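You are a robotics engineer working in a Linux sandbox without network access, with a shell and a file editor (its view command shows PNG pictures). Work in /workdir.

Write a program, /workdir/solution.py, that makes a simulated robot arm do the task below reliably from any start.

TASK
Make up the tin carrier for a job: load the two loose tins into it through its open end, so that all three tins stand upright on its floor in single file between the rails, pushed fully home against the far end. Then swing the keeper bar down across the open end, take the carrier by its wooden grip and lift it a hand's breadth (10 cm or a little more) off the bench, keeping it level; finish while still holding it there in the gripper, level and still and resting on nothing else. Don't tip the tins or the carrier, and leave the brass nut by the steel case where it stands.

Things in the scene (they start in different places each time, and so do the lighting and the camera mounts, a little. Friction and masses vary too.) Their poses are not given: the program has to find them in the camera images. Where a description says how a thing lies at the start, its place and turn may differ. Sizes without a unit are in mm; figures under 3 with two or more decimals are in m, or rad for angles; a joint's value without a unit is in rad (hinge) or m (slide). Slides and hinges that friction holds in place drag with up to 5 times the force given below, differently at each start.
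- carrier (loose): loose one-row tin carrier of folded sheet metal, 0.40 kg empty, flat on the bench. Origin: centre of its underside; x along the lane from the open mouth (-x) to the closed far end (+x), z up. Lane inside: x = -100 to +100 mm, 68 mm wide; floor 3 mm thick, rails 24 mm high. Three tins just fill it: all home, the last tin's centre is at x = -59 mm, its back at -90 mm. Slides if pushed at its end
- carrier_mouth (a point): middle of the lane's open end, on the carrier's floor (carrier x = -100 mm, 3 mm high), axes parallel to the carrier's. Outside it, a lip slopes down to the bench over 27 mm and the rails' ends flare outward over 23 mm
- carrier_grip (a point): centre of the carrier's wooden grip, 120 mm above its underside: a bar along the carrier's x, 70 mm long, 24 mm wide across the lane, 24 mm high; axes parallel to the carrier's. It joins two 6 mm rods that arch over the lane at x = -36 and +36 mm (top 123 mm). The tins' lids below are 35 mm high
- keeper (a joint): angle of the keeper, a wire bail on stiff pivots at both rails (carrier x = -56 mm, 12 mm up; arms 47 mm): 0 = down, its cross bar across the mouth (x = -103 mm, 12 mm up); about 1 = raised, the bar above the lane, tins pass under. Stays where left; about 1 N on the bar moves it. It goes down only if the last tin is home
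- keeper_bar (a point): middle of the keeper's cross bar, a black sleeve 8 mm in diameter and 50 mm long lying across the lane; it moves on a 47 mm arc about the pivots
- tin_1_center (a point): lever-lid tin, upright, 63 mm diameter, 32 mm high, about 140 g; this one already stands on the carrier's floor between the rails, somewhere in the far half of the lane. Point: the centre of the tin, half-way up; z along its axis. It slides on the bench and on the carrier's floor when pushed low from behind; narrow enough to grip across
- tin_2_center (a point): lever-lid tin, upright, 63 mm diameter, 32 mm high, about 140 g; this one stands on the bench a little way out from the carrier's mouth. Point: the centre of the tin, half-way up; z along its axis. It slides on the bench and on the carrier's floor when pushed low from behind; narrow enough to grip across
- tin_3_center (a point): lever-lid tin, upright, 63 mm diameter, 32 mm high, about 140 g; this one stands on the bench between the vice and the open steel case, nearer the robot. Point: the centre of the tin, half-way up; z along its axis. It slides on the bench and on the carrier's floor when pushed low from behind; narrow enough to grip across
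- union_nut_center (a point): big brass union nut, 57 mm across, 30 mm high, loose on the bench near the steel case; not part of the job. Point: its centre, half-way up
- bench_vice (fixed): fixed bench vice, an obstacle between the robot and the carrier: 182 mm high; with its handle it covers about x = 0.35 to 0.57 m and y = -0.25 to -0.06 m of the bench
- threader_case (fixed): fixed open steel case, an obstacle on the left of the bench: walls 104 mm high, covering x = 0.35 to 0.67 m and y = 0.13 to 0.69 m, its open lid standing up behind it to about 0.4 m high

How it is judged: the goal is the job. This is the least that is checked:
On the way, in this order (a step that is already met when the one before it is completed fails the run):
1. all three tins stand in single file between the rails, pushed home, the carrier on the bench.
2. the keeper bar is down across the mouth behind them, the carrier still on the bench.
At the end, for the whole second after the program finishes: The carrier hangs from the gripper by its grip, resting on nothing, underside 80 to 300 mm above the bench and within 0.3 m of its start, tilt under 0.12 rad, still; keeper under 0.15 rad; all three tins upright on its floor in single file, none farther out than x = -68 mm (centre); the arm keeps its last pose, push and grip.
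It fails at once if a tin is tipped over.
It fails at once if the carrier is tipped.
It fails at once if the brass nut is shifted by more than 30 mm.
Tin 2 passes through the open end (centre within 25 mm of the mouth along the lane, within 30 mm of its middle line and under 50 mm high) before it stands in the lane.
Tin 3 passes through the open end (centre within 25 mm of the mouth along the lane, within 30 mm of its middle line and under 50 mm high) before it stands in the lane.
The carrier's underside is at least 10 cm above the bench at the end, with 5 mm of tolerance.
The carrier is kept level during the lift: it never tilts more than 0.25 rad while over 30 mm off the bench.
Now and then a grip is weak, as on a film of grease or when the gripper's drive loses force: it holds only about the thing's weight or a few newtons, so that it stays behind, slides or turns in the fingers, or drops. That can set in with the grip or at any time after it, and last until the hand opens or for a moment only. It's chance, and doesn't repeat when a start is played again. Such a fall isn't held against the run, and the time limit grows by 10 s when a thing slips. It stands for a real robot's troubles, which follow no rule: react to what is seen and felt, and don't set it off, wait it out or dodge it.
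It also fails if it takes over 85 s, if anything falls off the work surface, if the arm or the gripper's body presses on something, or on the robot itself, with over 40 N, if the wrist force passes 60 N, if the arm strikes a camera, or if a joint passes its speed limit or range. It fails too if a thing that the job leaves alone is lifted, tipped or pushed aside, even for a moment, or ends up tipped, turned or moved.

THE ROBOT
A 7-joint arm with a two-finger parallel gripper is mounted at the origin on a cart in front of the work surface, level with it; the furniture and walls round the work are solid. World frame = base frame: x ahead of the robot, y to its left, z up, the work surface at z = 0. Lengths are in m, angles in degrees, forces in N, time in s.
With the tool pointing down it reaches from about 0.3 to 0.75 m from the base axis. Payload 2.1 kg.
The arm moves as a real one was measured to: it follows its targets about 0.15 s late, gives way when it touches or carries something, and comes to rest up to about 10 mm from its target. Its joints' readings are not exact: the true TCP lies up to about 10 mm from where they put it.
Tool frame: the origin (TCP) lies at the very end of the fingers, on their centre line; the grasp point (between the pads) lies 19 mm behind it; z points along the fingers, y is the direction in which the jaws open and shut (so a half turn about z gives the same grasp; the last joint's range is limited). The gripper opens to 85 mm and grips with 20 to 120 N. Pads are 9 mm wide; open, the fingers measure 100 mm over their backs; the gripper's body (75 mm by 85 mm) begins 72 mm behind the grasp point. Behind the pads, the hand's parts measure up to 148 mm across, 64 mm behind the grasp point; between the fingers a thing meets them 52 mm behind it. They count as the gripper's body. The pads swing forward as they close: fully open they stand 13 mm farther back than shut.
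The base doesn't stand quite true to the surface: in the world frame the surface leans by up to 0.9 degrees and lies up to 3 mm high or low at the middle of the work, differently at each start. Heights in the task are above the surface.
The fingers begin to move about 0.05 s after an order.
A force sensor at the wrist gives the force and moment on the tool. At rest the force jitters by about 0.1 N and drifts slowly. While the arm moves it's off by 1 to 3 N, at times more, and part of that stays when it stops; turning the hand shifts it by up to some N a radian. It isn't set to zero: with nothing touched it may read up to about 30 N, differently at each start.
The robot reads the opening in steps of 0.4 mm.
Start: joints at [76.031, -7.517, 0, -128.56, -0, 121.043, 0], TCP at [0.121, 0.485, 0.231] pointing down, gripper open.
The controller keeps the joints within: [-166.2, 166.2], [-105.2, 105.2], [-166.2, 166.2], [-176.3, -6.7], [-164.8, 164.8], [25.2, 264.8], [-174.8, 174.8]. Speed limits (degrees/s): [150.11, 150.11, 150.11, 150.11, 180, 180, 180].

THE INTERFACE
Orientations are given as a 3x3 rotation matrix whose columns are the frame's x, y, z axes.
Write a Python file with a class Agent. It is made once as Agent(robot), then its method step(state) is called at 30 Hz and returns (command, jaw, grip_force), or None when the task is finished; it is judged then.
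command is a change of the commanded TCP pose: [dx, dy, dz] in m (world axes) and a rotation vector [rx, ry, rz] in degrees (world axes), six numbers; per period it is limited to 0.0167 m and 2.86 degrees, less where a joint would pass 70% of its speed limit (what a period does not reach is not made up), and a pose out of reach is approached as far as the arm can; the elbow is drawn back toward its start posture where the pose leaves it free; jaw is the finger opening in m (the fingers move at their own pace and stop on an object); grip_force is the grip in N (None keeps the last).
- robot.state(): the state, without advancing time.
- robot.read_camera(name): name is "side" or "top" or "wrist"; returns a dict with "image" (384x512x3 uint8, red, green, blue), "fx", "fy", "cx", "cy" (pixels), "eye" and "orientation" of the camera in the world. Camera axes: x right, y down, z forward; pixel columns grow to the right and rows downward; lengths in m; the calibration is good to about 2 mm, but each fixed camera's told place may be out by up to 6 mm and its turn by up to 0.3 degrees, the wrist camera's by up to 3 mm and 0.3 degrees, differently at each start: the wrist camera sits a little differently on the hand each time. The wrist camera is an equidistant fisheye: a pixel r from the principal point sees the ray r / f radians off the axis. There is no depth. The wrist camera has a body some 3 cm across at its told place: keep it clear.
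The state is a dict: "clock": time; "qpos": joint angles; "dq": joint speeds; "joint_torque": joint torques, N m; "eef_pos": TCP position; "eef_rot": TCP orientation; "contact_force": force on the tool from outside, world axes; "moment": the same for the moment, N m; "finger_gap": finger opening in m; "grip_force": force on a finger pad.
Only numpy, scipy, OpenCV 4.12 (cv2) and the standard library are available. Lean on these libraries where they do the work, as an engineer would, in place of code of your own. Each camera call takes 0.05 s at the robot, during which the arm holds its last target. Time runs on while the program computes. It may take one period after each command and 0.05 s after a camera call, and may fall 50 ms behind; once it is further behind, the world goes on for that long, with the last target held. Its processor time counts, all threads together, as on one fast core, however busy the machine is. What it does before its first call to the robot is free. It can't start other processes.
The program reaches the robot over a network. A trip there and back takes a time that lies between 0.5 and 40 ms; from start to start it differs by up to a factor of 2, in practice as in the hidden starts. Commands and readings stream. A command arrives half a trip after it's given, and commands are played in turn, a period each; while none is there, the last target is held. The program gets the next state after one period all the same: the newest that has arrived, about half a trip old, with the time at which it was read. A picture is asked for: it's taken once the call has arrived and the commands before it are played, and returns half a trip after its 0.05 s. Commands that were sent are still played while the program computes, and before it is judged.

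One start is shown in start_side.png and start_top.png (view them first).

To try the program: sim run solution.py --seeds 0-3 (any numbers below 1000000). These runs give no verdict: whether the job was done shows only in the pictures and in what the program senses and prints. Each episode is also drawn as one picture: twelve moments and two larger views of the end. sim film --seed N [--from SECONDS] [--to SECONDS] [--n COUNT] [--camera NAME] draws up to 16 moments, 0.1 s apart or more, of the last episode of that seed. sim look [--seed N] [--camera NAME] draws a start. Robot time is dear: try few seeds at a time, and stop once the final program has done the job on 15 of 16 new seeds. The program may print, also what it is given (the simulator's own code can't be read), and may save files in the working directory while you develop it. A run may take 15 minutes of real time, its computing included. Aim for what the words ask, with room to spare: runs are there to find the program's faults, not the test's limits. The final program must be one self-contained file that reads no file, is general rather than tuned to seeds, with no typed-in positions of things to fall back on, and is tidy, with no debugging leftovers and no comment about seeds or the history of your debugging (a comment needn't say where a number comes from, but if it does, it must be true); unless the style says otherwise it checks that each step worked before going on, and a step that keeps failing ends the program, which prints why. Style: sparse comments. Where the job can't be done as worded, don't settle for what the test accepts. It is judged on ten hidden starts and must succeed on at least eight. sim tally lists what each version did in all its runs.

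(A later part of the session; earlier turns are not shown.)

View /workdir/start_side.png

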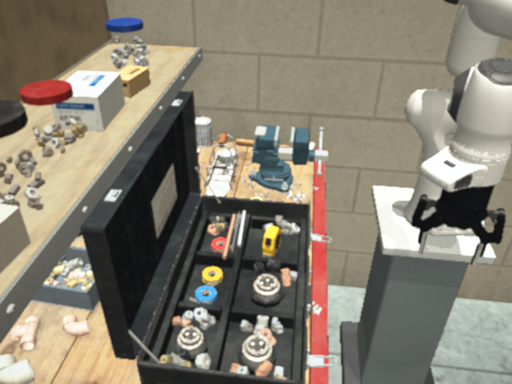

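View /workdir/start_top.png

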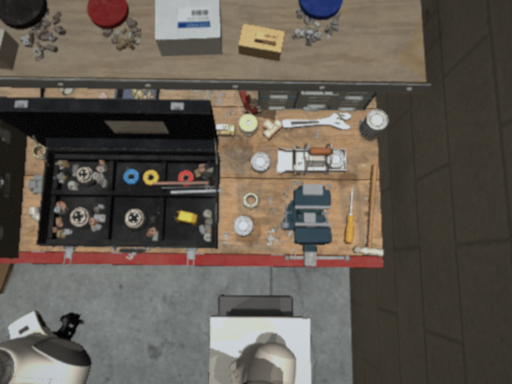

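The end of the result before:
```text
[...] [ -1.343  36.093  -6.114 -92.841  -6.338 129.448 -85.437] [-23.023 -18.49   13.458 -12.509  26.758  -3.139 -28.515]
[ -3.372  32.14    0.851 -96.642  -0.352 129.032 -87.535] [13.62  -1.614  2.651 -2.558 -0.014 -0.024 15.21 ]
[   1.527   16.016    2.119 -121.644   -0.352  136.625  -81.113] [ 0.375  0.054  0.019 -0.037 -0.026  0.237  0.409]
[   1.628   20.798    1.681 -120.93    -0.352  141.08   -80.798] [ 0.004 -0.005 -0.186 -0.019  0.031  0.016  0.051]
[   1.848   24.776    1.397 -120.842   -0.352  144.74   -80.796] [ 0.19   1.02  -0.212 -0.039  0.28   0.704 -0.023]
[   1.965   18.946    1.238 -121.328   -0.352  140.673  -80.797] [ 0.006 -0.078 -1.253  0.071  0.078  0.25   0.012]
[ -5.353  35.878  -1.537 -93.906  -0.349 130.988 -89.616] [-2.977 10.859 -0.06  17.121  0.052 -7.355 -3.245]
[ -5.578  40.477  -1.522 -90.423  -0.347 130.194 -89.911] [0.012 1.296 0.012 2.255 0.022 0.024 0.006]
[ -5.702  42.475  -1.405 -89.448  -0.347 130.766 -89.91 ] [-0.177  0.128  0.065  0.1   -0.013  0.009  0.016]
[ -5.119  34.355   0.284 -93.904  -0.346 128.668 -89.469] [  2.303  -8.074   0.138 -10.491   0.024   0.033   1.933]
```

```bash
cd /workdir; python3 - <<'E'
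s=open('solution.py').read()
s=s.replace('''class Arm:
''','''def jacobian(state):
    frame, axes, origins = np.eye(4), [], []
    for (a, d, twist), angle in zip(LINKS, np.radians(state["qpos"])):
        ca, sa, c, s = np.cos(np.radians(twist)), np.sin(np.radians(twist)), np.cos(angle), np.sin(angle)
        frame = frame @ [[c, -s, 0, a], [s * ca, c * ca, -sa, -d * sa], [s * sa, c * sa, ca, d * ca], [0, 0, 0, 1]]
        axes.append(frame[:3, 2])
        origins.append(frame[:3, 3])
    return np.c_[np.cross(axes, state["eef_pos"] - origins), axes].T


class Arm:
''')
s=s.replace('''PAD_HALF_WIDTH, PAD_SETBACK =''','''# The arm's modified Denavit-Hartenberg (a, d, twist), and how far friction holds each joint behind its target.
LINKS = [(0, 0.333, 0), (0, 0, -90), (0, 0.316, 90), (0.0825, 0, 90), (-0.0825, 0.384, -90), (0, 0, 90), (0.088, 0, 90)]
FRICTION_LAG = np.radians([0.15, 0.75, 0.1, 0.9, 1.2, 0.45, 0.6])

PAD_HALF_WIDTH, PAD_SETBACK =''')
old=s[s.index("        # The integral term takes"):s.index("        command = np.r_")]
new='''        # Each joint is led by its friction lag; an integral term takes out the offset that remains.
        rotation = tool_rotation(*self.pose[3:])
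        twist = np.r_[self.pose[:3] - self.targets[-1], (rotation * self.rotation.inv()).as_rotvec()]
        jac = jacobian(self.state)
        self.lead = np.clip(self.lead + 6 * np.linalg.pinv(jac) @ twist, -FRICTION_LAG, FRICTION_LAG)
        if self.trimming:
            error = np.clip(self.targets[0] - self.point, -0.003, 0.003)
            self.trim = np.clip(self.trim + 2.0 * DT * error, -0.015, 0.015)
        self.targets.append(self.pose[:3].copy())
        self.rotation = rotation
        lead = jac @ self.lead
        point, rotation = self.pose[:3] + self.trim + lead[:3], Rotation.from_rotvec(lead[3:]) * rotation
'''
s=s.replace(old,new)
s=s.replace("        self.trim = np.zeros(3)\n","        self.rotation = tool_rotation(*self.pose[3:])\n        self.lead, self.trim = np.zeros(7), np.zeros(3)\n")
s=s.replace('''        self.pose = self.shifted((self.point[2] - self.pose[2]) * UP)
''','''        self.pose = self.shifted((self.point[2] - self.pose[2]) * UP)
''')
old=s[s.index("    def locate_tin"):s.index("    def look_at_mouth")]
new='''    def locate_tin(self, view, near):
        fit = fit_edges(view, tin_outline, [*near[:2], self.carrier.origin[2]], [0.01, 0.01, 0.002], (20, 10, 4, 3))
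        return fit.x if fit.score > 0.55 and fit.seen > 0.4 else None

'''
s=s.replace(old,new)
old=s[s.index("        yield from arm.move(arm.shifted(0.04 * UP), self.viewpoint(STAGE_X"):s.index("    def push")]
new='''        yield from arm.move(arm.shifted(0.045 * UP), speed=0.1)
        return carrier.world([STAGE_X, 0, 0])

'''
s=s.replace(old,new)
old=s[s.index("        arm.jaw = FORK\n        start = tin"):s.index("        yield from arm.move(fork(start, PUSH_Z), speed=0.08)")]
new='''        def behind(tin):
            point = tin - (FORK_REACH + 0.010) * ahead
            return point - TIN_HEIGHT * max(np.tan(pushing_lean(point)), 0) * ahead

        arm.jaw = FORK
        yield from arm.move(fork(behind(tin), HOVER_Z), speed=0.12)
        tin = self.locate_tin((yield from self.look()), tin)
        if tin is None:
            return None
        start = behind(tin)
        yield from arm.move(fork(start, HOVER_Z - 0.005))
'''
s=s.replace(old,new)
open('solution.py','w').write(s)
E
sh go.sh 0; python3 show.py 4479; python3 tr.py 4479 3 60 6
```

View /workdir/m.png

```text
seed 0: ran (52.34 s)
  peaks (forces smoothed over 0.04 s; joint_speed as a share of its limit): {'wrist_N': 15.68, 'joint_speed': 0.43}
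  printed:
      8.5 s  bench 0.0074 seen 0.0084 tin 0.0094
     12.4 s  pushed, force 2.2 False
     13.9 s  tin in the lane at x = -69.3 mm
     33.3 s  pushed, force 8.4 False
     34.9 s  tin in the lane at x = -58.6 mm
     34.9 s  three tins home
     34.9 s  keeper 0.9199999999999996
     40.0 s  keeper pressed False [-0.1044 -0.0135  0.0139] 12.036343995490144
     41.5 s  keeper 0.06999999999999992
     41.5 s  keeper down
     46.6 s  gap 0.021175 [ 0.6766 -0.2408  0.0077 -1.6796 -0.0014  0.0006] [ 0.0019 -0.0004  0.0928]
     47.9 s  [ 0.0027 -0.0015 -0.0019  0.0036 -0.0296  0.0179] 0.7052631578947368 w 7.835677814158739 98.44989336865069 0.021175
     50.0 s  [ 0.0028 -0.0014 -0.0023 -0.0012 -0.0279  0.0082] 0.7368421052631579 w 7.771448337730824 98.3803324743576 0.021175
     51.0 s  [ 0.0024 -0.0012 -0.0022 -0.0001 -0.0266  0.0145] 0.7263157894736842 w 7.788066933541792 98.40049465534435 0.021175
     51.0 s  carrier lifted and held
    log 4479 shift [-0.0016 -0.0011  0.0024]
seed 0 drawn, picture: /workdir/pics/film_26_0.png
1 run
3.14 loc [-168.7  -33.7   83.8] err [ 0.5  1.6 -9.5] trim [-1.2  3.9 -4.1] F [ 0.4  0.3 -1.0] gap 30.0 0
3.34 loc [-168.8  -22.9   80.0] err [ -1.8   7.1 -10.0] trim [-1.1  2.7 -2.9] F [ 0.4 -0.5  0.0] gap 30.0 0
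3.62 loc [-178.6  -20.5   71.6] err [ -5.8   9.1 -10.0] trim [ 0.1  1.6 -1.7] F [ 0.0 -0.6 -0.5] gap 30.0 0
3.83 loc [-177.1  -20.4   71.6] err [-3.0  8.6 -9.4] trim [ 1.3  0.5 -0.5] F [ 0.4  0.1  0.1] gap 30.0 0
4.03 loc [-182.1  -19.4   72.3] err [ 0.4  5.0 -4.7] trim [ 1.2 -0.7  0.7] F [-0.1 -0.7 -0.0] gap 30.0 0
4.22 loc [-201.0  -17.3   70.6] err [-2.2 -1.5  1.2] trim [ 1.6 -1.1  1.1] F [ 1.1 -0.2  0.7] gap 30.0 0
4.42 loc [-222.5  -10.1   60.9] err [-4.2 -4.7  0.7] trim [ 2.7  0.1  0.5] F [-0.3 -1.1 -0.4] gap 30.0 0
4.62 loc [-235.6   -0.2   51.0] err [-2.7 -2.5 -2.3] trim [ 3.8  1.4  1.0] F [-0.2  0.1 -0.5] gap 30.0 0
4.83 loc [-238.6    6.9   47.9] err [ 1.1  1.0 -2.2] trim [ 4.0  1.5  2.0] F [-0.3 -0.2 -0.9] gap 30.0 0
5.03 loc [-237.5    8.9   49.7] err [ 2.7  2.7 -0.2] trim [ 3.1  0.6  2.5] F [ 0.0 -0.4 -0.5] gap 30.0 0
5.31 loc [-238.2    8.6   49.3] err [ 2.0  2.5 -0.6] trim [ 2.2 -0.4  2.6] F [ 0.3 -0.4 -0.5] gap 30.0 0
5.51 loc [-240.3    8.8   48.4] err [ 0.6  2.4  0.1] trim [ 1.7 -1.3  2.7] F [ 0.5 -0.4 -0.1] gap 30.0 0
5.71 loc [-244.2    7.7   46.1] err [-2.6  1.0 -0.2] trim [ 2.2 -2.0  2.7] F [ 0.5  0.0 -0.0] gap 30.0 0
5.91 loc [-245.6    6.9   44.5] err [-3.5  0.0 -0.3] trim [ 3.4 -2.2  2.8] F [ 0.0 -0.1 -0.2] gap 30.0 0
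6.11 loc [-244.8    5.0   40.9] err [-2.6 -1.8  0.9] trim [ 4.5 -1.9  2.5] F [-0.3 -0.1  0.4] gap 30.0 0
6.31 loc [-241.9   -2.6   25.5] err [ 0.2 -9.4 -3.3] trim [ 5.1 -0.7  3.0] F [ 0.6 -1.1 -0.2] gap 30.0 0
6.51 loc [-240.3   -4.8   10.0] err [  1.8 -11.6  -7.5] trim [ 4.9  0.5  4.2] F [ 0.4 -1.2 -0.9] gap 30.0 0
6.71 loc [-240.8   -3.6    7.4] err [  1.3 -10.4  -4.8] trim [ 4.6  1.7  5.4] F [-0.2 -0.2 -0.2] gap 30.0 0
6.91 loc [-241.4   -1.3    9.1] err [ 0.7 -8.2 -2.8] trim [ 4.5  2.9  6.6] F [-0.3 -0.7 -0.1] gap 30.0 0
7.11 loc [-241.6    0.3   10.3] err [ 0.5 -6.5 -1.6] trim [ 4.4  4.1  7.4] F [-0.3 -0.7 -0.2] gap 30.0 0
7.31 loc [-241.9    1.9   11.4] err [ 0.2 -5.0 -0.5] trim [ 4.4  5.3  7.8] F [-0.1 -0.2 -0.4] gap 30.0 0
7.51 loc [-242.1    3.1   12.1] err [ 0.0 -3.8  0.5] trim [ 4.4  6.5  7.8] F [-0.1 -0.3 -0.5] gap 30.0 0
7.71 loc [-242.2    4.4   11.1] err [-0.1 -2.4  1.2] trim [ 4.5  7.6  7.4] F [-0.3 -0.3 -0.4] gap 30.0 0
7.91 loc [-242.4    6.0    8.4] err [-0.3 -0.9  1.8] trim [ 4.5  8.2  6.8] F [-0.5 -0.3  0.0] gap 30.0 0
8.11 loc [-242.5    7.5    5.2] err [-0.4  0.6  2.6] trim [ 4.7  8.2  5.9] F [-0.1 -0.2 -0.0] gap 30.0 0
8.31 loc [-242.6    8.5    2.3] err [-0.5  1.7  3.7] trim [ 4.9  7.7  4.7] F [ 0.1 -0.5 -0.0] gap 30.0 0
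8.51 loc [-242.8    9.5    0.7] err [-0.7  2.7  5.2] trim [ 5.1  6.8  3.7] F [-0.6 -2.4  4.8] gap 30.0 3
8.71 loc [-242.5   10.8    1.7] err [-0.4  3.9  1.0] trim [ 5.4  5.7  3.6] F [ 0.4 -0.4 -0.1] gap 30.0 0
8.91 loc [-241.9   16.4   11.8] err [ 0.2  9.5  6.9] trim [ 5.1  4.4  2.6] F [ 0.4 -0.3  0.2] gap 30.0 0
9.11 loc [-242.9   18.3   16.8] err [-0.8 11.4  7.5] trim [ 4.9  3.2  1.4] F [ 0.3 -0.7 -0.4] gap 30.0 0
9.31 loc [-243.3   18.4   17.5] err [-1.3 11.5  5.5] trim [ 5.1  2.0  0.2] F [ 0.4 -0.3 -0.3] gap 30.0 0
9.51 loc [-236.9   16.4   15.4] err [ 1.7  9.6  3.4] trim [ 4.5  0.7 -1.0] F [-0.2 -0.3 -0.1] gap 30.0 0
9.71 loc [-230.8    8.9    7.5] err [ 0.2  2.4 -4.4] trim [ 3.9 -0.5 -0.6] F [-1.1 -0.5 -0.2] gap 30.0 1
9.91 loc [-222.2    1.5    1.0] err [ -2.1  -4.1 -11.0] trim [ 4.5 -0.0  0.6] F [-5.4 -0.6  5.3] gap 30.0 4
10.11 loc [-204.6    6.8    9.1] err [ 4.6  2.3 -2.8] trim [ 4.5  0.3  1.8] F [ 0.0  0.1 -0.8] gap 30.0 0
10.31 loc [-191.4    7.0   13.3] err [ 6.9  3.7  1.4] trim [ 3.5 -1.0  1.5] F [-0.2  0.1 -0.7] gap 30.0 0
10.51 loc [-183.0    3.2   13.2] err [ 4.3  1.1  1.2] trim [ 2.3 -1.7  1.1] F [-1.1  0.1 -0.2] gap 30.0 1
10.71 loc [-172.6    0.7   13.0] err [ 3.8 -0.4  1.0] trim [ 1.1 -1.7  0.6] F [-1.1  0.1  0.5] gap 30.0 1
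10.91 loc [-163.1   -0.6   12.9] err [ 2.3 -1.0  0.9] trim [-0.0 -1.4  0.2] F [-1.3  0.4  0.1] gap 30.0 1
11.11 loc [-153.5   -1.1   12.7] err [ 0.9 -1.2  0.8] trim [-0.6 -1.0 -0.1] F [-1.2 -0.4  0.2] gap 30.0 1
11.31 loc [-143.5   -1.0   12.6] err [-0.0 -1.0  0.7] trim [-0.7 -0.5 -0.4] F [-1.5 -0.6  0.8] gap 30.0 1
11.51 loc [-133.0   -0.7   12.5] err [-0.6 -0.7  0.5] trim [-0.6 -0.2 -0.6] F [-2.2 -0.3  0.3] gap 30.0 1
11.71 loc [-122.2   -0.5   12.4] err [-0.8 -0.5  0.5] trim [-0.2  0.0 -0.8] F [-1.2 -0.1  0.3] gap 30.0 1
11.91 loc [-110.4   -0.4   12.1] err [ 0.2 -0.4  0.1] trim [-0.2  0.2 -0.9] F [-1.7  0.3  1.2] gap 30.0 1
12.11 loc [-102.5   -0.3   12.0] err [ 0.2 -0.3  0.1] trim [-0.3  0.3 -0.9] F [-1.6 -0.2  1.0] gap 30.0 1
12.31 loc [-99.8  -0.2  12.0] err [-0.6 -0.2  0.1] trim [-0.2  0.4 -1.0] F [-1.9 -0.5  1.0] gap 30.0 1
12.51 loc [-99.7  -0.2  12.0] err [-0.7 -0.2  0.1] trim [ 0.1  0.5 -1.0] F [-2.1 -0.5  0.9] gap 30.0 1
12.71 loc [-101.9   -1.3   10.8] err [-0.5 -1.3 -2.5] trim [ 0.4  0.8 -0.7] F [ 0.6 -0.5 -0.5] gap 30.0 0
12.91 loc [-112.5    1.1   14.2] err [-0.8  1.1 -5.0] trim [ 0.6  0.9  0.5] F [ 0.6 -0.4 -1.3] gap 30.0 0
13.11 loc [-125.0    3.8   28.1] err [ 0.5  5.7 -4.1] trim [ 0.9 -0.2  1.7] F [-1.1 -0.1 -1.0] gap 30.0 0
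13.31 loc [-128.2    0.0   48.9] err [ 4.8  7.0 -1.8] trim [-0.0 -1.5  2.8] F [-0.5  0.1 -0.9] gap 30.0 0
13.51 loc [-125.1   -6.3   69.0] err [ 8.4  6.3  2.0] trim [-1.1 -2.8  2.6] F [-0.0 -0.4  0.4] gap 30.0 0
13.71 loc [-128.9  -16.0   75.5] err [ 4.5 -0.7  1.0] trim [-2.3 -3.3  1.9] F [ 0.7 -0.7  0.1] gap 30.0 0
13.91 loc [-135.9  -19.0   74.1] err [-2.5 -3.5 -0.9] trim [-2.3 -2.2  1.9] F [-0.2 -0.6  0.0] gap 30.0 0
14.19 loc [-137.9  -19.2   73.6] err [-2.9 -3.6 -1.1] trim [-1.3 -0.9  2.4] F [ 0.5 -0.5  0.3] gap 42.4 0
14.39 loc [-145.0  -18.7   74.2] err [-4.1 -2.5 -0.5] trim [-0.2  0.3  2.7] F [ 0.7 -0.2  0.1] gap 72.0 0
14.59 loc [-163.8  -17.7   76.1] err [-2.6  0.6  1.4] trim [ 0.9  0.6  2.4] F [ 0.6 -0.0 -0.1] gap 78.2 0
14.79 loc [-198.7  -19.2   75.6] err [-4.1  2.7  0.9] trim [ 2.2 -0.3  1.9] F [ 0.0  0.1  0.6] gap 78.2 0
14.99 loc [-228.8  -30.8   73.5] err [-4.8  2.2 -1.2] trim [ 3.5 -1.3  2.0] F [-0.5 -0.5 -0.2] gap 78.2 0
15.19 loc [-243.7  -53.3   73.1] err [-0.9  3.3 -1.7] trim [ 4.4 -2.4  2.7] F [-0.7  1.0  0.5] gap 78.2 0
15.39 loc [-252.3  -86.9   73.5] err [ 0.6  3.6 -1.4] trim [ 4.3 -3.6  3.3] F [ 0.9  0.4  0.3] gap 78.2 0
15.59 loc [-260.0 -119.4   75.4] err [-0.1 -2.1  0.5] trim [ 4.2 -3.8  3.5] F [ 0.3 -0.2  0.1] gap 78.2 0
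15.79 loc [-261.9 -136.6   77.1] err [ 1.4 -6.3  2.2] trim [ 4.0 -2.6  2.8] F [-0.4 -0.4 -0.2] gap 78.2 0
15.99 loc [-261.7 -138.6   77.0] err [ 1.9 -6.9  2.1] trim [ 3.4 -1.5  1.9] F [-0.3 -0.6  0.1] gap 78.2 0
16.27 loc [-261.9 -137.9   77.2] err [ 1.7 -6.3  2.2] trim [ 2.9 -0.3  1.1] F [-0.2 -0.4  0.0] gap 78.2 0
16.48 loc [-260.8 -144.6   69.2] err [  2.5 -13.1  -3.5] trim [ 2.3  0.8  0.9] F [-0.1 -0.7  0.4] gap 78.2 0
16.68 loc [-258.4 -146.9   51.8] err [  3.6 -15.6 -11.0] trim [ 1.6  2.0  2.1] F [-0.5 -0.6  0.1] gap 78.2 0
16.88 loc [-257.2 -146.2   40.8] err [  3.0 -15.1  -8.8] trim [ 0.8  3.1  3.3] F [ 0.1  0.0  0.3] gap 78.2 0
17.07 loc [-257.2 -145.7   34.2] err [  1.9 -14.8  -8.0] trim [ 0.4  4.3  4.5] F [-0.0 -0.2  0.1] gap 78.2 0
17.27 loc [-257.7 -143.4   34.9] err [  1.4 -12.6  -6.5] trim [ 0.2  5.5  5.7] F [ 0.1 -0.2  0.1] gap 78.2 0
17.48 loc [-257.9 -141.3   36.3] err [  1.1 -10.4  -5.1] trim [ 0.0  6.7  6.9] F [ 0.0 -0.3 -0.4] gap 78.2 0
17.68 loc [-258.1 -139.7   37.4] err [ 1.0 -8.8 -4.0] trim [-0.1  7.8  8.1] F [-0.0 -0.9 -0.5] gap 78.2 0
17.88 loc [-258.3 -137.9   38.6] err [ 0.8 -7.0 -2.8] trim [-0.3  9.0  9.3] F [-0.3 -0.5 -0.4] gap 78.2 0
18.07 loc [-258.4 -136.2   39.8] err [ 0.6 -5.3 -1.6] trim [-0.4 10.2 10.2] F [-0.4 -0.3  0.0] gap 78.2 0
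18.27 loc [-258.6 -134.6   40.7] err [ 0.4 -3.7 -0.7] trim [-0.5 11.4 10.6] F [ 0.0 -0.5 -0.1] gap 78.2 0
18.48 loc [-258.7 -133.3   40.7] err [ 0.3 -2.4 -0.3] trim [-0.7 12.5 10.8] F [ 0.1 -0.3 -0.0] gap 78.2 0
18.68 loc [-258.6 -133.7   37.2] err [ 0.5 -2.8  0.6] trim [-0.8 13.5 10.7] F [-0.2 -0.2  0.2] gap 78.2 0
18.88 loc [-258.1 -135.7   28.5] err [ 0.9 -4.8  1.1] trim [-1.0 14.7 10.3] F [-0.5 -0.3  0.1] gap 78.2 0
19.07 loc [-258.2 -135.3   16.3] err [ 0.8 -4.4  0.3] trim [-1.2 15.0 10.0] F [ 0.3 -0.8 -0.5] gap 78.2 0
19.27 loc [-258.6 -134.1    7.9] err [ 0.4 -3.1 -1.0] trim [-1.3 15.0 10.2] F [-0.1 -0.7 -0.4] gap 78.2 0
19.48 loc [-259.0 -132.7    6.7] err [ 0.0 -1.8  0.2] trim [-1.3 15.0 10.4] F [ 0.0 -0.6 -0.1] gap 78.2 0
19.68 loc [-259.0 -132.1    7.0] err [-0.0 -1.2  0.6] trim [-1.2 15.0 10.2] F [-0.2 -0.3 -0.2] gap 65.8 0
19.88 loc [-259.1 -131.1    7.9] err [-0.2 -0.1  1.4] trim [-1.1 15.0  9.5] F [-0.1 -1.3  3.6] gap 60.8 56
20.07 loc [-259.2 -130.6    8.2] err [-0.2  0.4  1.5] trim [-1.1 15.0  8.9] F [-0.2 -0.9 -2.7] gap 60.8 56
20.27 loc [-260.6 -121.8   16.7] err [-1.6  9.2  2.8] trim [-0.8 13.9  7.9] F [ 0.5  0.3 -1.9] gap 60.8 56
20.48 loc [-261.3 -116.9   31.3] err [-2.3 14.0  0.7] trim [-0.3 12.8  7.2] F [-0.1 -0.5 -1.9] gap 60.8 56
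20.68 loc [-260.2 -116.5   51.1] err [-1.1 14.4  2.3] trim [-0.1 11.6  6.8] F [-0.1  0.1 -1.8] gap 60.8 56
20.88 loc [-260.0 -116.1   63.4] err [-0.9 14.7  5.8] trim [-0.2 10.3  5.6] F [ 0.1 -0.1 -0.9] gap 60.8 56
21.07 loc [-259.3 -116.3   64.0] err [-0.6 13.6  5.5] trim [-0.4  9.1  4.4] F [-0.3 -0.2 -1.3] gap 60.8 56
21.27 loc [-253.8 -112.2   61.1] err [ 0.6  7.6  2.7] trim [-0.8  7.9  3.2] F [-0.8 -0.9 -1.3] gap 60.8 56
21.48 loc [-242.5  -94.2   60.9] err [-0.2  6.6  2.8] trim [-0.9  6.6  2.1] F [-0.3 -0.8 -1.1] gap 60.8 56
21.68 loc [-222.1  -72.2   59.1] err [ 1.8  5.4  1.6] trim [-1.4  5.4  1.2] F [-0.5 -0.6 -1.3] gap 60.8 56
21.88 loc [-201.4  -51.9   56.5] err [ 1.9  3.9 -0.3] trim [-2.3  4.1  1.1] F [ 0.3 -0.2 -1.1] gap 60.8 56
22.07 loc [-182.1  -32.2   55.8] err [ 0.4  1.9 -0.4] trim [-2.7  3.0  1.3] F [ 0.2 -0.1 -0.9] gap 60.8 56
22.27 loc [-163.6  -13.9   55.1] err [ 0.2  0.5 -0.3] trim [-2.7  2.7  1.4] F [ 0.2 -0.4 -1.1] gap 60.8 56
22.48 loc [-152.8   -1.7   53.3] err [ 0.0  1.2 -1.8] trim [-2.8  2.3  1.8] F [ 0.3 -0.2 -1.6] gap 60.8 56
22.68 loc [-150.8    2.9   52.5] err [-0.8  2.9 -2.5] trim [-2.6  1.5  2.8] F [-0.0 -0.3 -1.7] gap 60.8 56
22.88 loc [-150.8    2.9   51.0] err [-0.8  2.9 -0.3] trim [-2.2  0.3  3.2] F [-0.8  0.0 -1.0] gap 60.8 56
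23.07 loc [-151.0   -4.7   36.0] err [-1.0 -4.7 -5.1] trim [-1.9  0.5  4.0] F [ 0.4 -0.9 -0.3] gap 60.8 56
23.27 loc [-152.0  -13.7   17.4] err [ -2.0 -13.6 -11.6] trim [-1.0  1.8  5.2] F [-0.1 -0.7 -2.2] gap 60.8 56
23.48 loc [-152.0  -13.7   13.1] err [ -2.0 -13.6  -9.7] trim [ 0.1  3.1  6.4] F [-0.0 -0.3 -1.3] gap 60.8 56
23.68 loc [-151.0  -12.4   13.9] err [ -1.0 -12.4  -8.1] trim [ 1.1  4.4  7.6] F [ 0.1 -1.0 -1.4] gap 60.8 56
23.88 loc [-149.7  -10.6   15.5] err [  0.2 -10.5  -6.5] trim [ 1.5  5.7  8.8] F [-0.0 -0.3 -1.3] gap 60.8 56
24.07 loc [-149.3   -8.9   16.9] err [ 0.7 -8.8 -5.1] trim [  1.6   6.9  10.0] F [-0.4 -0.3 -2.2] gap 60.8 56
24.27 loc [-149.3   -7.3   18.3] err [ 0.7 -7.2 -3.7] trim [  1.5   8.1  11.2] F [-0.0 -0.1 -1.5] gap 60.8 56
24.48 loc [-149.5   -5.7   19.6] err [ 0.5 -5.6 -2.2] trim [  1.4   9.3  12.3] F [ 0.1 -0.6 -1.4] gap 60.8 56
24.68 loc [-149.7   -4.3   19.7] err [ 0.3 -4.3 -0.7] trim [  1.4  10.5  12.8] F [-0.3 -0.5 -1.2] gap 60.8 56
24.88 loc [-149.8   -3.4   17.4] err [ 0.1 -3.3  0.1] trim [  1.3  11.7  12.9] F [-0.3 -0.6 -1.3] gap 60.8 56
25.07 loc [-149.9   -2.3   13.9] err [ 0.0 -2.2  0.5] trim [  1.3  12.7  12.7] F [-0.1 -0.2 -1.6] gap 60.8 56
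25.27 loc [-150.0   -0.9   10.7] err [-0.1 -0.8  1.3] trim [  1.3  13.3  12.3] F [ 0.1 -0.3 -1.2] gap 60.8 56
25.48 loc [-150.3   -0.0    8.5] err [-0.4  0.1  3.2] trim [  1.4  13.4  11.9] F [-0.3 -2.6  2.0] gap 60.8 56
25.68 loc [-149.9    3.1   10.8] err [-0.0  3.2  2.2] trim [  1.5  12.8  11.6] F [-0.2 -0.6  0.3] gap 77.8 0
25.88 loc [-149.8    5.5   12.9] err [ 0.2  5.6  4.1] trim [  1.4  11.6  10.4] F [-0.0 -1.0 -0.6] gap 78.2 0
26.07 loc [-149.7   13.8   25.0] err [  0.2  13.9  10.3] trim [  1.0  10.4   9.2] F [ 0.2 -0.8  0.3] gap 78.2 0
26.27 loc [-149.8   14.7   36.2] err [  0.2  14.7   7.5] trim [ 0.4  9.1  8.0] F [-0.1 -0.8 -0.5] gap 78.2 0
26.48 loc [-150.1   15.3   52.6] err [-0.2 15.3  8.0] trim [-0.1  7.8  6.8] F [ 0.3 -0.3  0.1] gap 78.2 0
26.68 loc [-151.2   16.2   64.4] err [-1.2 16.3 11.9] trim [-0.4  6.6  5.6] F [-0.5 -0.5  0.4] gap 78.2 0
26.88 loc [-151.7   14.0   63.3] err [-0.9 14.0  9.8] trim [-0.3  5.4  4.4] F [ 0.7 -0.7 -0.0] gap 50.8 0
27.07 loc [-162.5    6.6   56.1] err [-2.9  6.6  3.4] trim [-0.2  4.2  3.2] F [ 1.2  0.8  0.0] gap 30.0 0
27.27 loc [-186.7   -1.3   47.3] err [-10.8  -1.4  -3.9] trim [ 1.1  3.6  3.2] F [-0.3 -0.4 -1.6] gap 30.0 0
27.48 loc [-199.0    1.6   46.5] err [-10.4   1.4  -3.5] trim [ 2.3  3.3  4.4] F [-1.4 -0.9 -0.3] gap 30.0 0
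27.68 loc [-195.8    3.6   50.9] err [-3.7  3.5  1.1] trim [ 3.7  2.2  4.6] F [-0.5 -0.8 -0.8] gap 30.0 0
27.95 loc [-190.4    4.1   51.6] err [ 1.7  4.0  1.8] trim [ 3.6  1.0  3.9] F [-0.1 -0.5 -0.3] gap 30.0 0
28.15 loc [-191.5    3.7   50.7] err [ 1.0  3.2  1.6] trim [ 3.1 -0.2  3.3] F [-0.0 -0.1 -0.7] gap 30.0 0
28.35 loc [-195.4    2.4   47.7] err [-1.5  0.5  0.6] trim [ 3.3 -0.9  2.8] F [-0.3 -0.3 -0.5] gap 30.0 0
28.55 loc [-196.2    1.3   45.2] err [-1.1 -1.9  0.1] trim [ 3.9 -0.5  2.7] F [ 0.3 -0.2 -0.6] gap 30.0 0
28.75 loc [-196.2    1.8   44.7] err [-0.9 -1.7  1.1] trim [ 4.2  0.3  2.6] F [ 0.0 -0.4 -0.0] gap 30.0 0
28.95 loc [-194.1   -0.1   38.5] err [ 1.3 -3.6  1.8] trim [ 4.2  1.2  1.8] F [-0.6 -0.2  0.4] gap 30.0 0
29.15 loc [-189.4   -3.5   22.3] err [ 5.9 -7.0 -1.9] trim [ 3.0  2.3  1.9] F [ 0.7  0.1 -0.5] gap 30.0 0
29.35 loc [-189.8   -1.3   11.7] err [ 5.5 -4.7 -3.1] trim [ 1.7  3.3  3.1] F [-0.1 -0.5 -0.3] gap 30.0 0
29.55 loc [-190.8    2.8   12.6] err [ 4.6 -0.6  0.9] trim [ 0.4  4.1  3.4] F [-0.3 -0.5 -0.7] gap 30.0 0
29.75 loc [-192.0    4.5   13.7] err [ 3.3  1.1  2.0] trim [-0.8  3.9  2.6] F [-0.3 -0.3 -0.5] gap 30.0 0
29.95 loc [-193.3    4.1   12.4] err [ 2.0  0.7  0.7] trim [-1.8  3.6  2.1] F [-0.2 -0.4 -0.7] gap 30.0 0
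30.15 loc [-194.3    3.8   11.7] err [ 1.0  0.4  0.1] trim [-2.3  3.4  2.0] F [ 0.1 -0.4 -0.3] gap 30.0 0
30.35 loc [-193.5    3.4   11.1] err [-0.0  0.0 -0.6] trim [-2.5  3.3  2.1] F [-0.4  0.2 -0.6] gap 30.0 0
30.55 loc [-186.8    3.1   11.7] err [ 0.5  0.0  0.0] trim [-2.6  3.6  2.5] F [ 0.3 -0.4 -0.6] gap 30.0 0
30.75 loc [-177.1    4.5   14.5] err [-0.0  2.6  2.8] trim [-2.7  2.9  1.7] F [-1.4 -1.1 -0.9] gap 30.0 0
30.95 loc [-166.9    4.5   14.0] err [-0.7  3.8  2.2] trim [-2.6  1.7  0.7] F [-1.8 -0.5  1.5] gap 30.0 1
31.15 loc [-158.4    3.7   13.9] err [-3.2  3.6  2.1] trim [-1.8  0.6 -0.2] F [-3.4 -0.1  1.3] gap 30.0 1
31.35 loc [-147.4    2.8   13.7] err [-3.2  2.7  1.9] trim [-0.5 -0.5 -1.0] F [-3.7  0.1  1.9] gap 30.0 2
31.55 loc [-135.8    1.9   13.5] err [-2.5  1.8  1.7] trim [ 0.6 -1.4 -1.7] F [-4.5  0.1  2.8] gap 30.0 2
31.75 loc [-125.6    1.3   13.9] err [-3.3  1.2  2.1] trim [ 1.7 -1.9 -2.4] F [-5.7 -0.1  3.8] gap 30.0 3
31.95 loc [-113.5    0.5   13.8] err [-2.2  0.5  2.0] trim [ 2.9 -2.3 -3.3] F [-4.0 -0.2  2.5] gap 30.0 2
32.15 loc [-100.6   -0.2   12.6] err [-0.4 -0.2  0.8] trim [ 3.2 -2.2 -3.8] F [-5.4 -0.2  4.3] gap 30.0 3
32.35 loc [-92.5  -0.3  12.6] err [-1.6 -0.3  0.7] trim [ 3.7 -2.1 -4.1] F [-5.4 -0.2  3.8] gap 30.0 3
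32.55 loc [-89.9  -0.3  12.6] err [-4.0 -0.3  0.7] trim [ 4.6 -2.0 -4.3] F [-7.7 -0.2  4.6] gap 30.0 4
32.75 loc [-89.7  -0.3  12.6] err [-4.7 -0.3  0.7] trim [ 5.8 -2.0 -4.6] F [-8.8 -0.3  5.1] gap 30.0 4
32.95 loc [-89.3  -0.3  12.5] err [-4.3 -0.3  0.7] trim [ 7.0 -1.9 -4.9] F [-8.6 -0.3  5.0] gap 30.0 4
33.15 loc [-87.0  -0.3  12.5] err [-2.0 -0.3  0.7] trim [ 8.1 -1.8 -5.2] F [-8.7  0.1  5.2] gap 30.0 4
33.35 loc [-86.1  -0.3  12.5] err [-1.1 -0.3  0.7] trim [ 8.6 -1.6 -5.4] F [-8.6  0.0  5.4] gap 30.0 4
33.55 loc [-86.3  -0.4  12.4] err [-1.1 -0.4  0.4] trim [ 9.0 -1.5 -5.6] F [-5.7  0.7  4.5] gap 30.0 3
33.75 loc [-87.3  -0.5  12.1] err [ 4.2 -0.5 -3.4] trim [ 8.5 -1.3 -5.1] F [-0.7  1.0  0.2] gap 30.0 1
33.95 loc [-96.7   0.6  13.8] err [  8.5   1.1 -10.7] trim [ 7.3 -1.0 -3.9] F [ 0.2 -0.1 -0.7] gap 30.0 0
34.15 loc [-110.9    1.1   31.6] err [ 8.8  4.9 -8.9] trim [ 6.2 -2.1 -2.7] F [-0.6  0.5 -0.3] gap 30.0 0
34.35 loc [-116.7   -6.1   53.8] err [11.7  3.6 -5.3] trim [ 5.1 -3.4 -1.5] F [-0.2  0.4  0.1] gap 30.0 0
34.55 loc [-119.3  -14.3   68.4] err [13.0 -0.2 -3.0] trim [ 3.9 -3.5 -0.3] F [ 0.4 -1.2  0.9] gap 30.0 0
34.75 loc [-127.3  -17.6   72.9] err [ 6.1 -2.2 -2.2] trim [ 2.6 -2.7  0.7] F [ 0.0 -0.2  0.7] gap 30.0 0
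35.02 loc [-136.1  -17.8   73.3] err [ 1.7 -2.3 -2.3] trim [ 1.6 -1.7  1.6] F [-0.1 -0.1 -0.2] gap 30.0 0
35.23 loc [-135.9  -17.8   73.3] err [ 1.6 -2.3 -2.2] trim [ 0.9 -0.8  2.5] F [-0.2 -0.2 -0.3] gap 7.7 0
35.42 loc [-129.9  -14.8   76.1] err [ 1.9 -0.9  1.3] trim [ 0.3 -0.2  2.7] F [ 0.1 -0.3 -0.0] gap 0.0 0
35.62 loc [-116.6  -11.2   75.1] err [ 1.8 -1.1  2.0] trim [-0.5  0.2  1.9] F [-0.5 -0.1  0.5] gap 0.0 0
35.83 loc [-98.2  -6.3  70.7] err [ 1.8 -1.3  0.5] trim [-1.1  0.7  1.4] F [-0.4 -0.1 -0.1] gap 0.0 0
36.02 loc [-85.6  -1.7  64.8] err [ 1.7 -0.3 -0.6] trim [-1.9  1.0  1.5] F [ 0.6 -0.2  0.6] gap 0.0 0
36.23 loc [-82.3   2.6  61.8] err [-0.0  2.7  0.3] trim [-2.2  0.5  1.6] F [-0.0 -0.1 -0.1] gap 0.0 0
36.42 loc [-82.3   3.1  60.7] err [-0.1  3.1  0.3] trim [-2.2 -0.7  1.4] F [-0.2 -0.5 -0.1] gap 0.0 0
36.62 loc [-82.3   3.1  60.7] err [-0.0  3.1  0.3] trim [-2.2 -1.9  1.3] F [-0.3 -0.5 -0.1] gap 0.0 0
36.83 loc [-82.3   3.1  60.7] err [-0.0  3.1  0.3] trim [-2.2 -3.1  1.1] F [-0.3 -0.3  0.1] gap 0.0 0
37.02 loc [-82.3   3.0  60.7] err [-0.1  3.0  0.3] trim [-2.1 -4.4  1.0] F [-0.3 -0.2  0.1] gap 0.0 0
37.23 loc [-82.3   2.2  59.9] err [-0.1  2.2 -0.5] trim [-2.1 -5.4  1.1] F [ 0.2 -0.2  0.2] gap 0.0 0
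37.42 loc [-82.3   1.5  59.2] err [-0.1  1.5 -1.2] trim [-2.0 -6.1  1.4] F [ 0.1 -0.0  0.2] gap 0.0 0
37.62 loc [-82.1   1.0  58.8] err [ 0.1  1.0 -1.4] trim [-2.0 -6.6  2.0] F [ 0.3 -0.2  0.1] gap 0.0 0
37.83 loc [-82.7  -1.8  56.1] err [-0.5 -1.8 -1.9] trim [-2.0 -6.5  2.6] F [ 0.0 -0.4  0.3] gap 0.0 0
38.02 loc [-88.8  -6.5  51.1] err [-5.2 -6.5 -3.0] trim [-1.1 -5.2  3.7] F [-0.2  1.2  2.9] gap 0.0 1
38.23 loc [-93.9 -10.7  45.5] err [ -7.1 -10.7  -4.0] trim [-0.0 -3.9  4.9] F [-0.8  1.6  3.7] gap 0.0 2
38.42 loc [-97.2 -12.8  40.6] err [ -6.2 -12.8  -4.7] trim [ 1.0 -2.5  6.1] F [-0.6  1.6  3.2] gap 0.0 1
38.62 loc [-99.2 -13.5  37.3] err [ -4.6 -13.5  -3.3] trim [ 2.1 -1.2  7.3] F [-0.5  1.3  2.1] gap 0.0 1
38.83 loc [-101.6  -13.5   33.2] err [ -3.8 -13.5  -2.2] trim [ 3.1  0.1  8.3] F [-1.2  1.2  2.5] gap 0.0 1
39.02 loc [-103.4  -13.8   28.6] err [ -3.2 -13.8  -1.4] trim [ 4.2  1.4  9.0] F [-1.4  1.1  2.2] gap 0.0 1
39.23 loc [-104.3  -14.2   23.5] err [ -2.3 -14.2  -0.8] trim [ 5.3  2.8  9.5] F [-1.9 -0.3  2.1] gap 0.0 1
39.42 loc [-104.4  -14.3   17.8] err [ -1.4 -14.3  -0.7] trim [ 6.3  4.1  9.8] F [-1.1 -0.4  2.3] gap -0.0 1
39.62 loc [-104.4  -13.7   14.3] err [ -0.9 -13.7   1.8] trim [ 7.2  5.4  9.8] F [-2.2 -4.2  7.4] gap -0.0 4
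39.83 loc [-104.4  -13.6   14.1] err [ -0.9 -13.6   6.8] trim [ 8.1  6.7  8.6] F [-2.2 -5.8 10.1] gap -0.0 5
40.02 loc [-104.4  -13.4   13.9] err [ -0.9 -13.4   9.4] trim [ 8.9  8.0  7.8] F [-2.7 -8.1 13.0] gap -0.0 6
40.23 loc [-102.9   -8.5   16.9] err [ 0.6 -8.5  2.8] trim [ 9.4  9.2  7.4] F [-0.1 -1.0 -0.7] gap 0.0 0
40.42 loc [-100.2    7.0   30.5] err [ 3.3  6.9  9.1] trim [ 8.5  9.0  6.2] F [-0.3 -0.2  0.6] gap 0.0 0
40.62 loc [-100.8    8.8   37.6] err [  5.9  10.3   1.0] trim [ 7.4  7.6  5.2] F [ 0.3 -0.2 -1.1] gap 0.0 0
40.83 loc [-110.8    7.8   57.6] err [  5.2  14.1   1.8] trim [ 6.4  6.3  4.9] F [ 0.1 -0.3  0.3] gap 0.0 0
41.02 loc [-125.1    0.0   72.4] err [  2.1  11.9   3.8] trim [ 5.3  5.0  3.7] F [-0.8 -0.3  0.3] gap 0.0 0
41.23 loc [-131.2   -7.9   76.0] err [ 1.6  7.0  1.5] trim [ 4.4  3.7  2.8] F [-0.3 -0.3  0.2] gap 0.0 0
41.42 loc [-131.7  -12.0   75.0] err [ 1.6  3.1 -0.1] trim [ 3.7  2.4  2.5] F [-0.2  0.2 -0.4] gap 0.0 0
41.71 loc [-131.9  -13.9   75.4] err [ 1.3  1.2 -0.6] trim [ 3.1  1.8  2.8] F [-0.2 -0.3 -0.4] gap 12.3 0
41.91 loc [-130.4   -8.3   86.8] err [ 2.2  6.6  4.8] trim [ 2.5  0.8  2.3] F [ 0.6 -0.9 -1.0] gap 42.4 0
42.11 loc [-125.9    1.5  117.3] err [  4.5  16.1  15.0] trim [ 1.4 -0.5  1.1] F [-0.1 -0.5  0.5] gap 55.1 0
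42.31 loc [-123.0    0.1  147.5] err [  2.5  14.0  13.2] trim [ 0.4 -1.8 -0.1] F [-0.1  0.2  0.4] gap 55.1 0
42.51 loc [-109.0   -2.3  171.8] err [  0.9   9.8  15.0] trim [-0.5 -3.1 -1.3] F [-0.2 -0.4  1.0] gap 55.1 0
42.71 loc [-80.3 -11.4 164.7] err [ 1.0 -2.4 -0.3] trim [-0.9 -3.7 -2.2] F [-0.4 -0.3  0.4] gap 55.1 0
42.91 loc [-47.4 -10.4 158.2] err [ 2.8 -4.8 -6.8] trim [-1.5 -2.5 -1.0] F [-0.0 -0.3 -1.4] gap 55.1 0
43.11 loc [-32.5  -6.5 161.9] err [ 0.6 -2.7 -3.1] trim [-2.3 -1.4  0.1] F [ 0.1 -0.3  0.3] gap 55.1 0
43.31 loc [-30.9  -4.3 162.7] err [-1.2 -0.9 -2.3] trim [-1.9 -0.7  1.1] F [ 0.2 -0.2  0.1] gap 55.1 0
43.59 loc [-30.9  -3.4 163.6] err [-1.0  0.1 -1.2] trim [-1.5 -0.6  1.8] F [-0.2 -0.4 -0.2] gap 55.1 0
43.79 loc [-30.6  -2.8 164.0] err [-1.8  0.6 -0.1] trim [-0.9 -0.8  2.1] F [-0.5 -0.5  0.2] gap 55.1 0
43.99 loc [-23.3  -2.1 161.9] err [-2.0  0.3  2.3] trim [-0.0 -1.0  1.6] F [ 0.2 -0.2  0.9] gap 55.1 0
44.19 loc [ -9.5  -4.3 151.5] err [-0.1 -3.4  1.7] trim [ 0.3 -0.4  0.7] F [-0.4  0.7  0.5] gap 55.1 0
44.39 loc [ -2.5 -11.1 127.5] err [ -1.0 -11.1  -7.0] trim [ 0.6  0.8  1.1] F [ 0.1 -1.6  0.1] gap 55.1 0
44.59 loc [ -1.9 -12.5  98.3] err [ -2.0 -12.6 -17.5] trim [ 1.6  2.2  2.3] F [ 0.4  0.7 -0.2] gap 55.1 0
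44.79 loc [ -1.5 -10.9  89.4] err [ -1.5 -11.0 -13.1] trim [ 2.6  3.5  3.5] F [ 0.1 -0.2 -0.3] gap 55.1 0
44.99 loc [ -1.3 -10.3  86.7] err [ -1.3 -10.3 -10.4] trim [ 3.5  4.8  4.7] F [-0.0 -0.1 -0.2] gap 55.1 0
45.19 loc [-1.1 -9.9 86.8] err [ -1.1  -9.9 -10.2] trim [ 4.3  6.1  5.9] F [ 0.2 -0.2 -0.1] gap 55.1 0
45.39 loc [-0.2 -8.5 88.4] err [-0.2 -8.5 -8.6] trim [ 4.8  7.4  7.1] F [-0.0 -0.4 -0.0] gap 55.1 0
45.59 loc [ 0.5 -6.9 90.1] err [ 0.5 -6.9 -6.9] trim [ 4.9  8.6  8.3] F [ 0.0 -0.4 -0.1] gap 55.1 0
45.79 loc [ 0.8 -5.2 91.2] err [ 0.8 -5.2 -5.8] trim [ 4.7  9.8  9.5] F [-0.0 -0.5  0.2] gap 55.1 0
45.99 loc [ 0.7 -3.1 92.1] err [ 0.7 -3.1 -4.9] trim [  4.5  11.0  10.7] F [-0.1 -0.4 -0.3] gap 55.1 0
46.19 loc [ 0.6 -1.0 93.1] err [ 0.6 -1.0 -3.9] trim [  4.4  11.1  10.9] F [ 0.1 -0.5 -0.1] gap 47.7 0
46.39 loc [  0.6   0.4  94.0] err [ 0.6  0.4 -3.0] trim [  4.4  11.1  10.9] F [ 0.0 -0.0 -4.6] gap 21.6 98
46.59 loc [  0.6   0.3  93.8] err [ 0.6  0.3 -3.2] trim [  4.4  11.1  10.9] F [-0.5 -3.0  2.5] gap 21.2 99
46.88 loc [ 1.9 -0.4 92.9] err [ 0.6  0.4 -3.1] trim [  4.1  11.0  12.1] F [-0.5 -3.2  1.6] gap 21.2 99
47.08 loc [  2.8   4.4  98.2] err [ 1.5  5.2 -0.4] trim [  3.8  10.3  13.1] F [-0.1 -2.3 -8.9] gap 21.2 98
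47.27 loc [   6.5   20.9  124.4] err [  5.2  21.7  17.1] trim [  2.7   9.0  11.9] F [-0.2  0.7 -6.4] gap 21.2 98
47.48 loc [   5.8   18.6  133.3] err [  4.5  19.4  16.5] trim [  1.7   7.7  10.8] F [-0.1 -0.7 -7.8] gap 21.2 98
47.67 loc [   4.8   17.7  133.9] err [  3.5  18.5  13.0] trim [ 0.6  6.3  9.6] F [-0.1 -0.2 -8.1] gap 21.2 98
47.88 loc [   4.0   17.5  133.5] err [  2.7  18.3  12.5] trim [-0.5  5.0  8.4] F [-0.4  0.2 -7.9] gap 21.2 98
48.15 loc [   2.8   15.8  131.5] err [  1.5  16.5  10.5] trim [-1.5  3.7  7.2] F [ 0.1 -0.2 -8.1] gap 21.2 98
48.35 loc [   2.2   15.3  133.6] err [  0.8  16.1   8.9] trim [-2.5  2.4  6.0] F [-0.3 -0.1 -8.3] gap 21.2 98
48.55 loc [   1.6   15.2  142.8] err [  0.2  16.0   7.9] trim [-3.3  1.1  4.8] F [-0.2 -0.8 -8.1] gap 21.2 98
48.75 loc [   0.6   12.8  157.9] err [-0.8 13.6  7.6] trim [-3.7 -0.2  3.6] F [ 0.2  0.1 -8.2] gap 21.2 98
48.95 loc [ -0.3   9.6 173.3] err [-1.7 10.4  7.0] trim [-3.5 -1.4  2.4] F [-0.0  0.3 -8.2] gap 21.2 98
49.15 loc [ -1.0   7.1 187.5] err [-2.4  7.8  5.2] trim [-2.9 -2.5  1.2] F [-0.5 -0.7 -7.9] gap 21.2 98
49.35 loc [ -0.9   5.6 202.3] err [-2.3  6.4  4.0] trim [-2.1 -3.6 -0.0] F [-1.0 -0.3 -7.6] gap 21.2 98
49.55 loc [   0.1    3.9  214.5] err [-1.3  4.7  3.5] trim [-1.5 -4.8 -1.2] F [-0.1 -0.2 -7.5] gap 21.2 98
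49.75 loc [   0.8    2.4  219.1] err [-0.7  3.1  1.8] trim [-1.2 -5.9 -2.3] F [ 0.1 -0.2 -7.4] gap 21.2 98
49.95 loc [   1.1    1.8  219.0] err [-0.4  2.5  1.0] trim [-1.0 -7.0 -2.7] F [-0.2 -0.3 -8.0] gap 21.2 98
50.23 loc [   1.6    1.5  219.0] err [ 0.1  2.2  1.0] trim [-1.0 -7.9 -3.1] F [-0.1 -0.2 -7.9] gap 21.2 98
50.42 loc [   1.7    1.2  218.6] err [ 0.2  1.9  0.6] trim [-1.1 -8.8 -3.5] F [-0.2 -0.2 -7.9] gap 21.2 98
50.62 loc [   1.6    0.6  217.7] err [ 0.2  1.3 -0.3] trim [-1.1 -9.4 -3.5] F [-0.3 -0.3 -7.9] gap 21.2 98
50.83 loc [   1.7    0.3  217.4] err [ 0.2  1.0 -0.6] trim [-1.2 -9.8 -3.3] F [-0.2 -0.1 -7.9] gap 21.2 98
```

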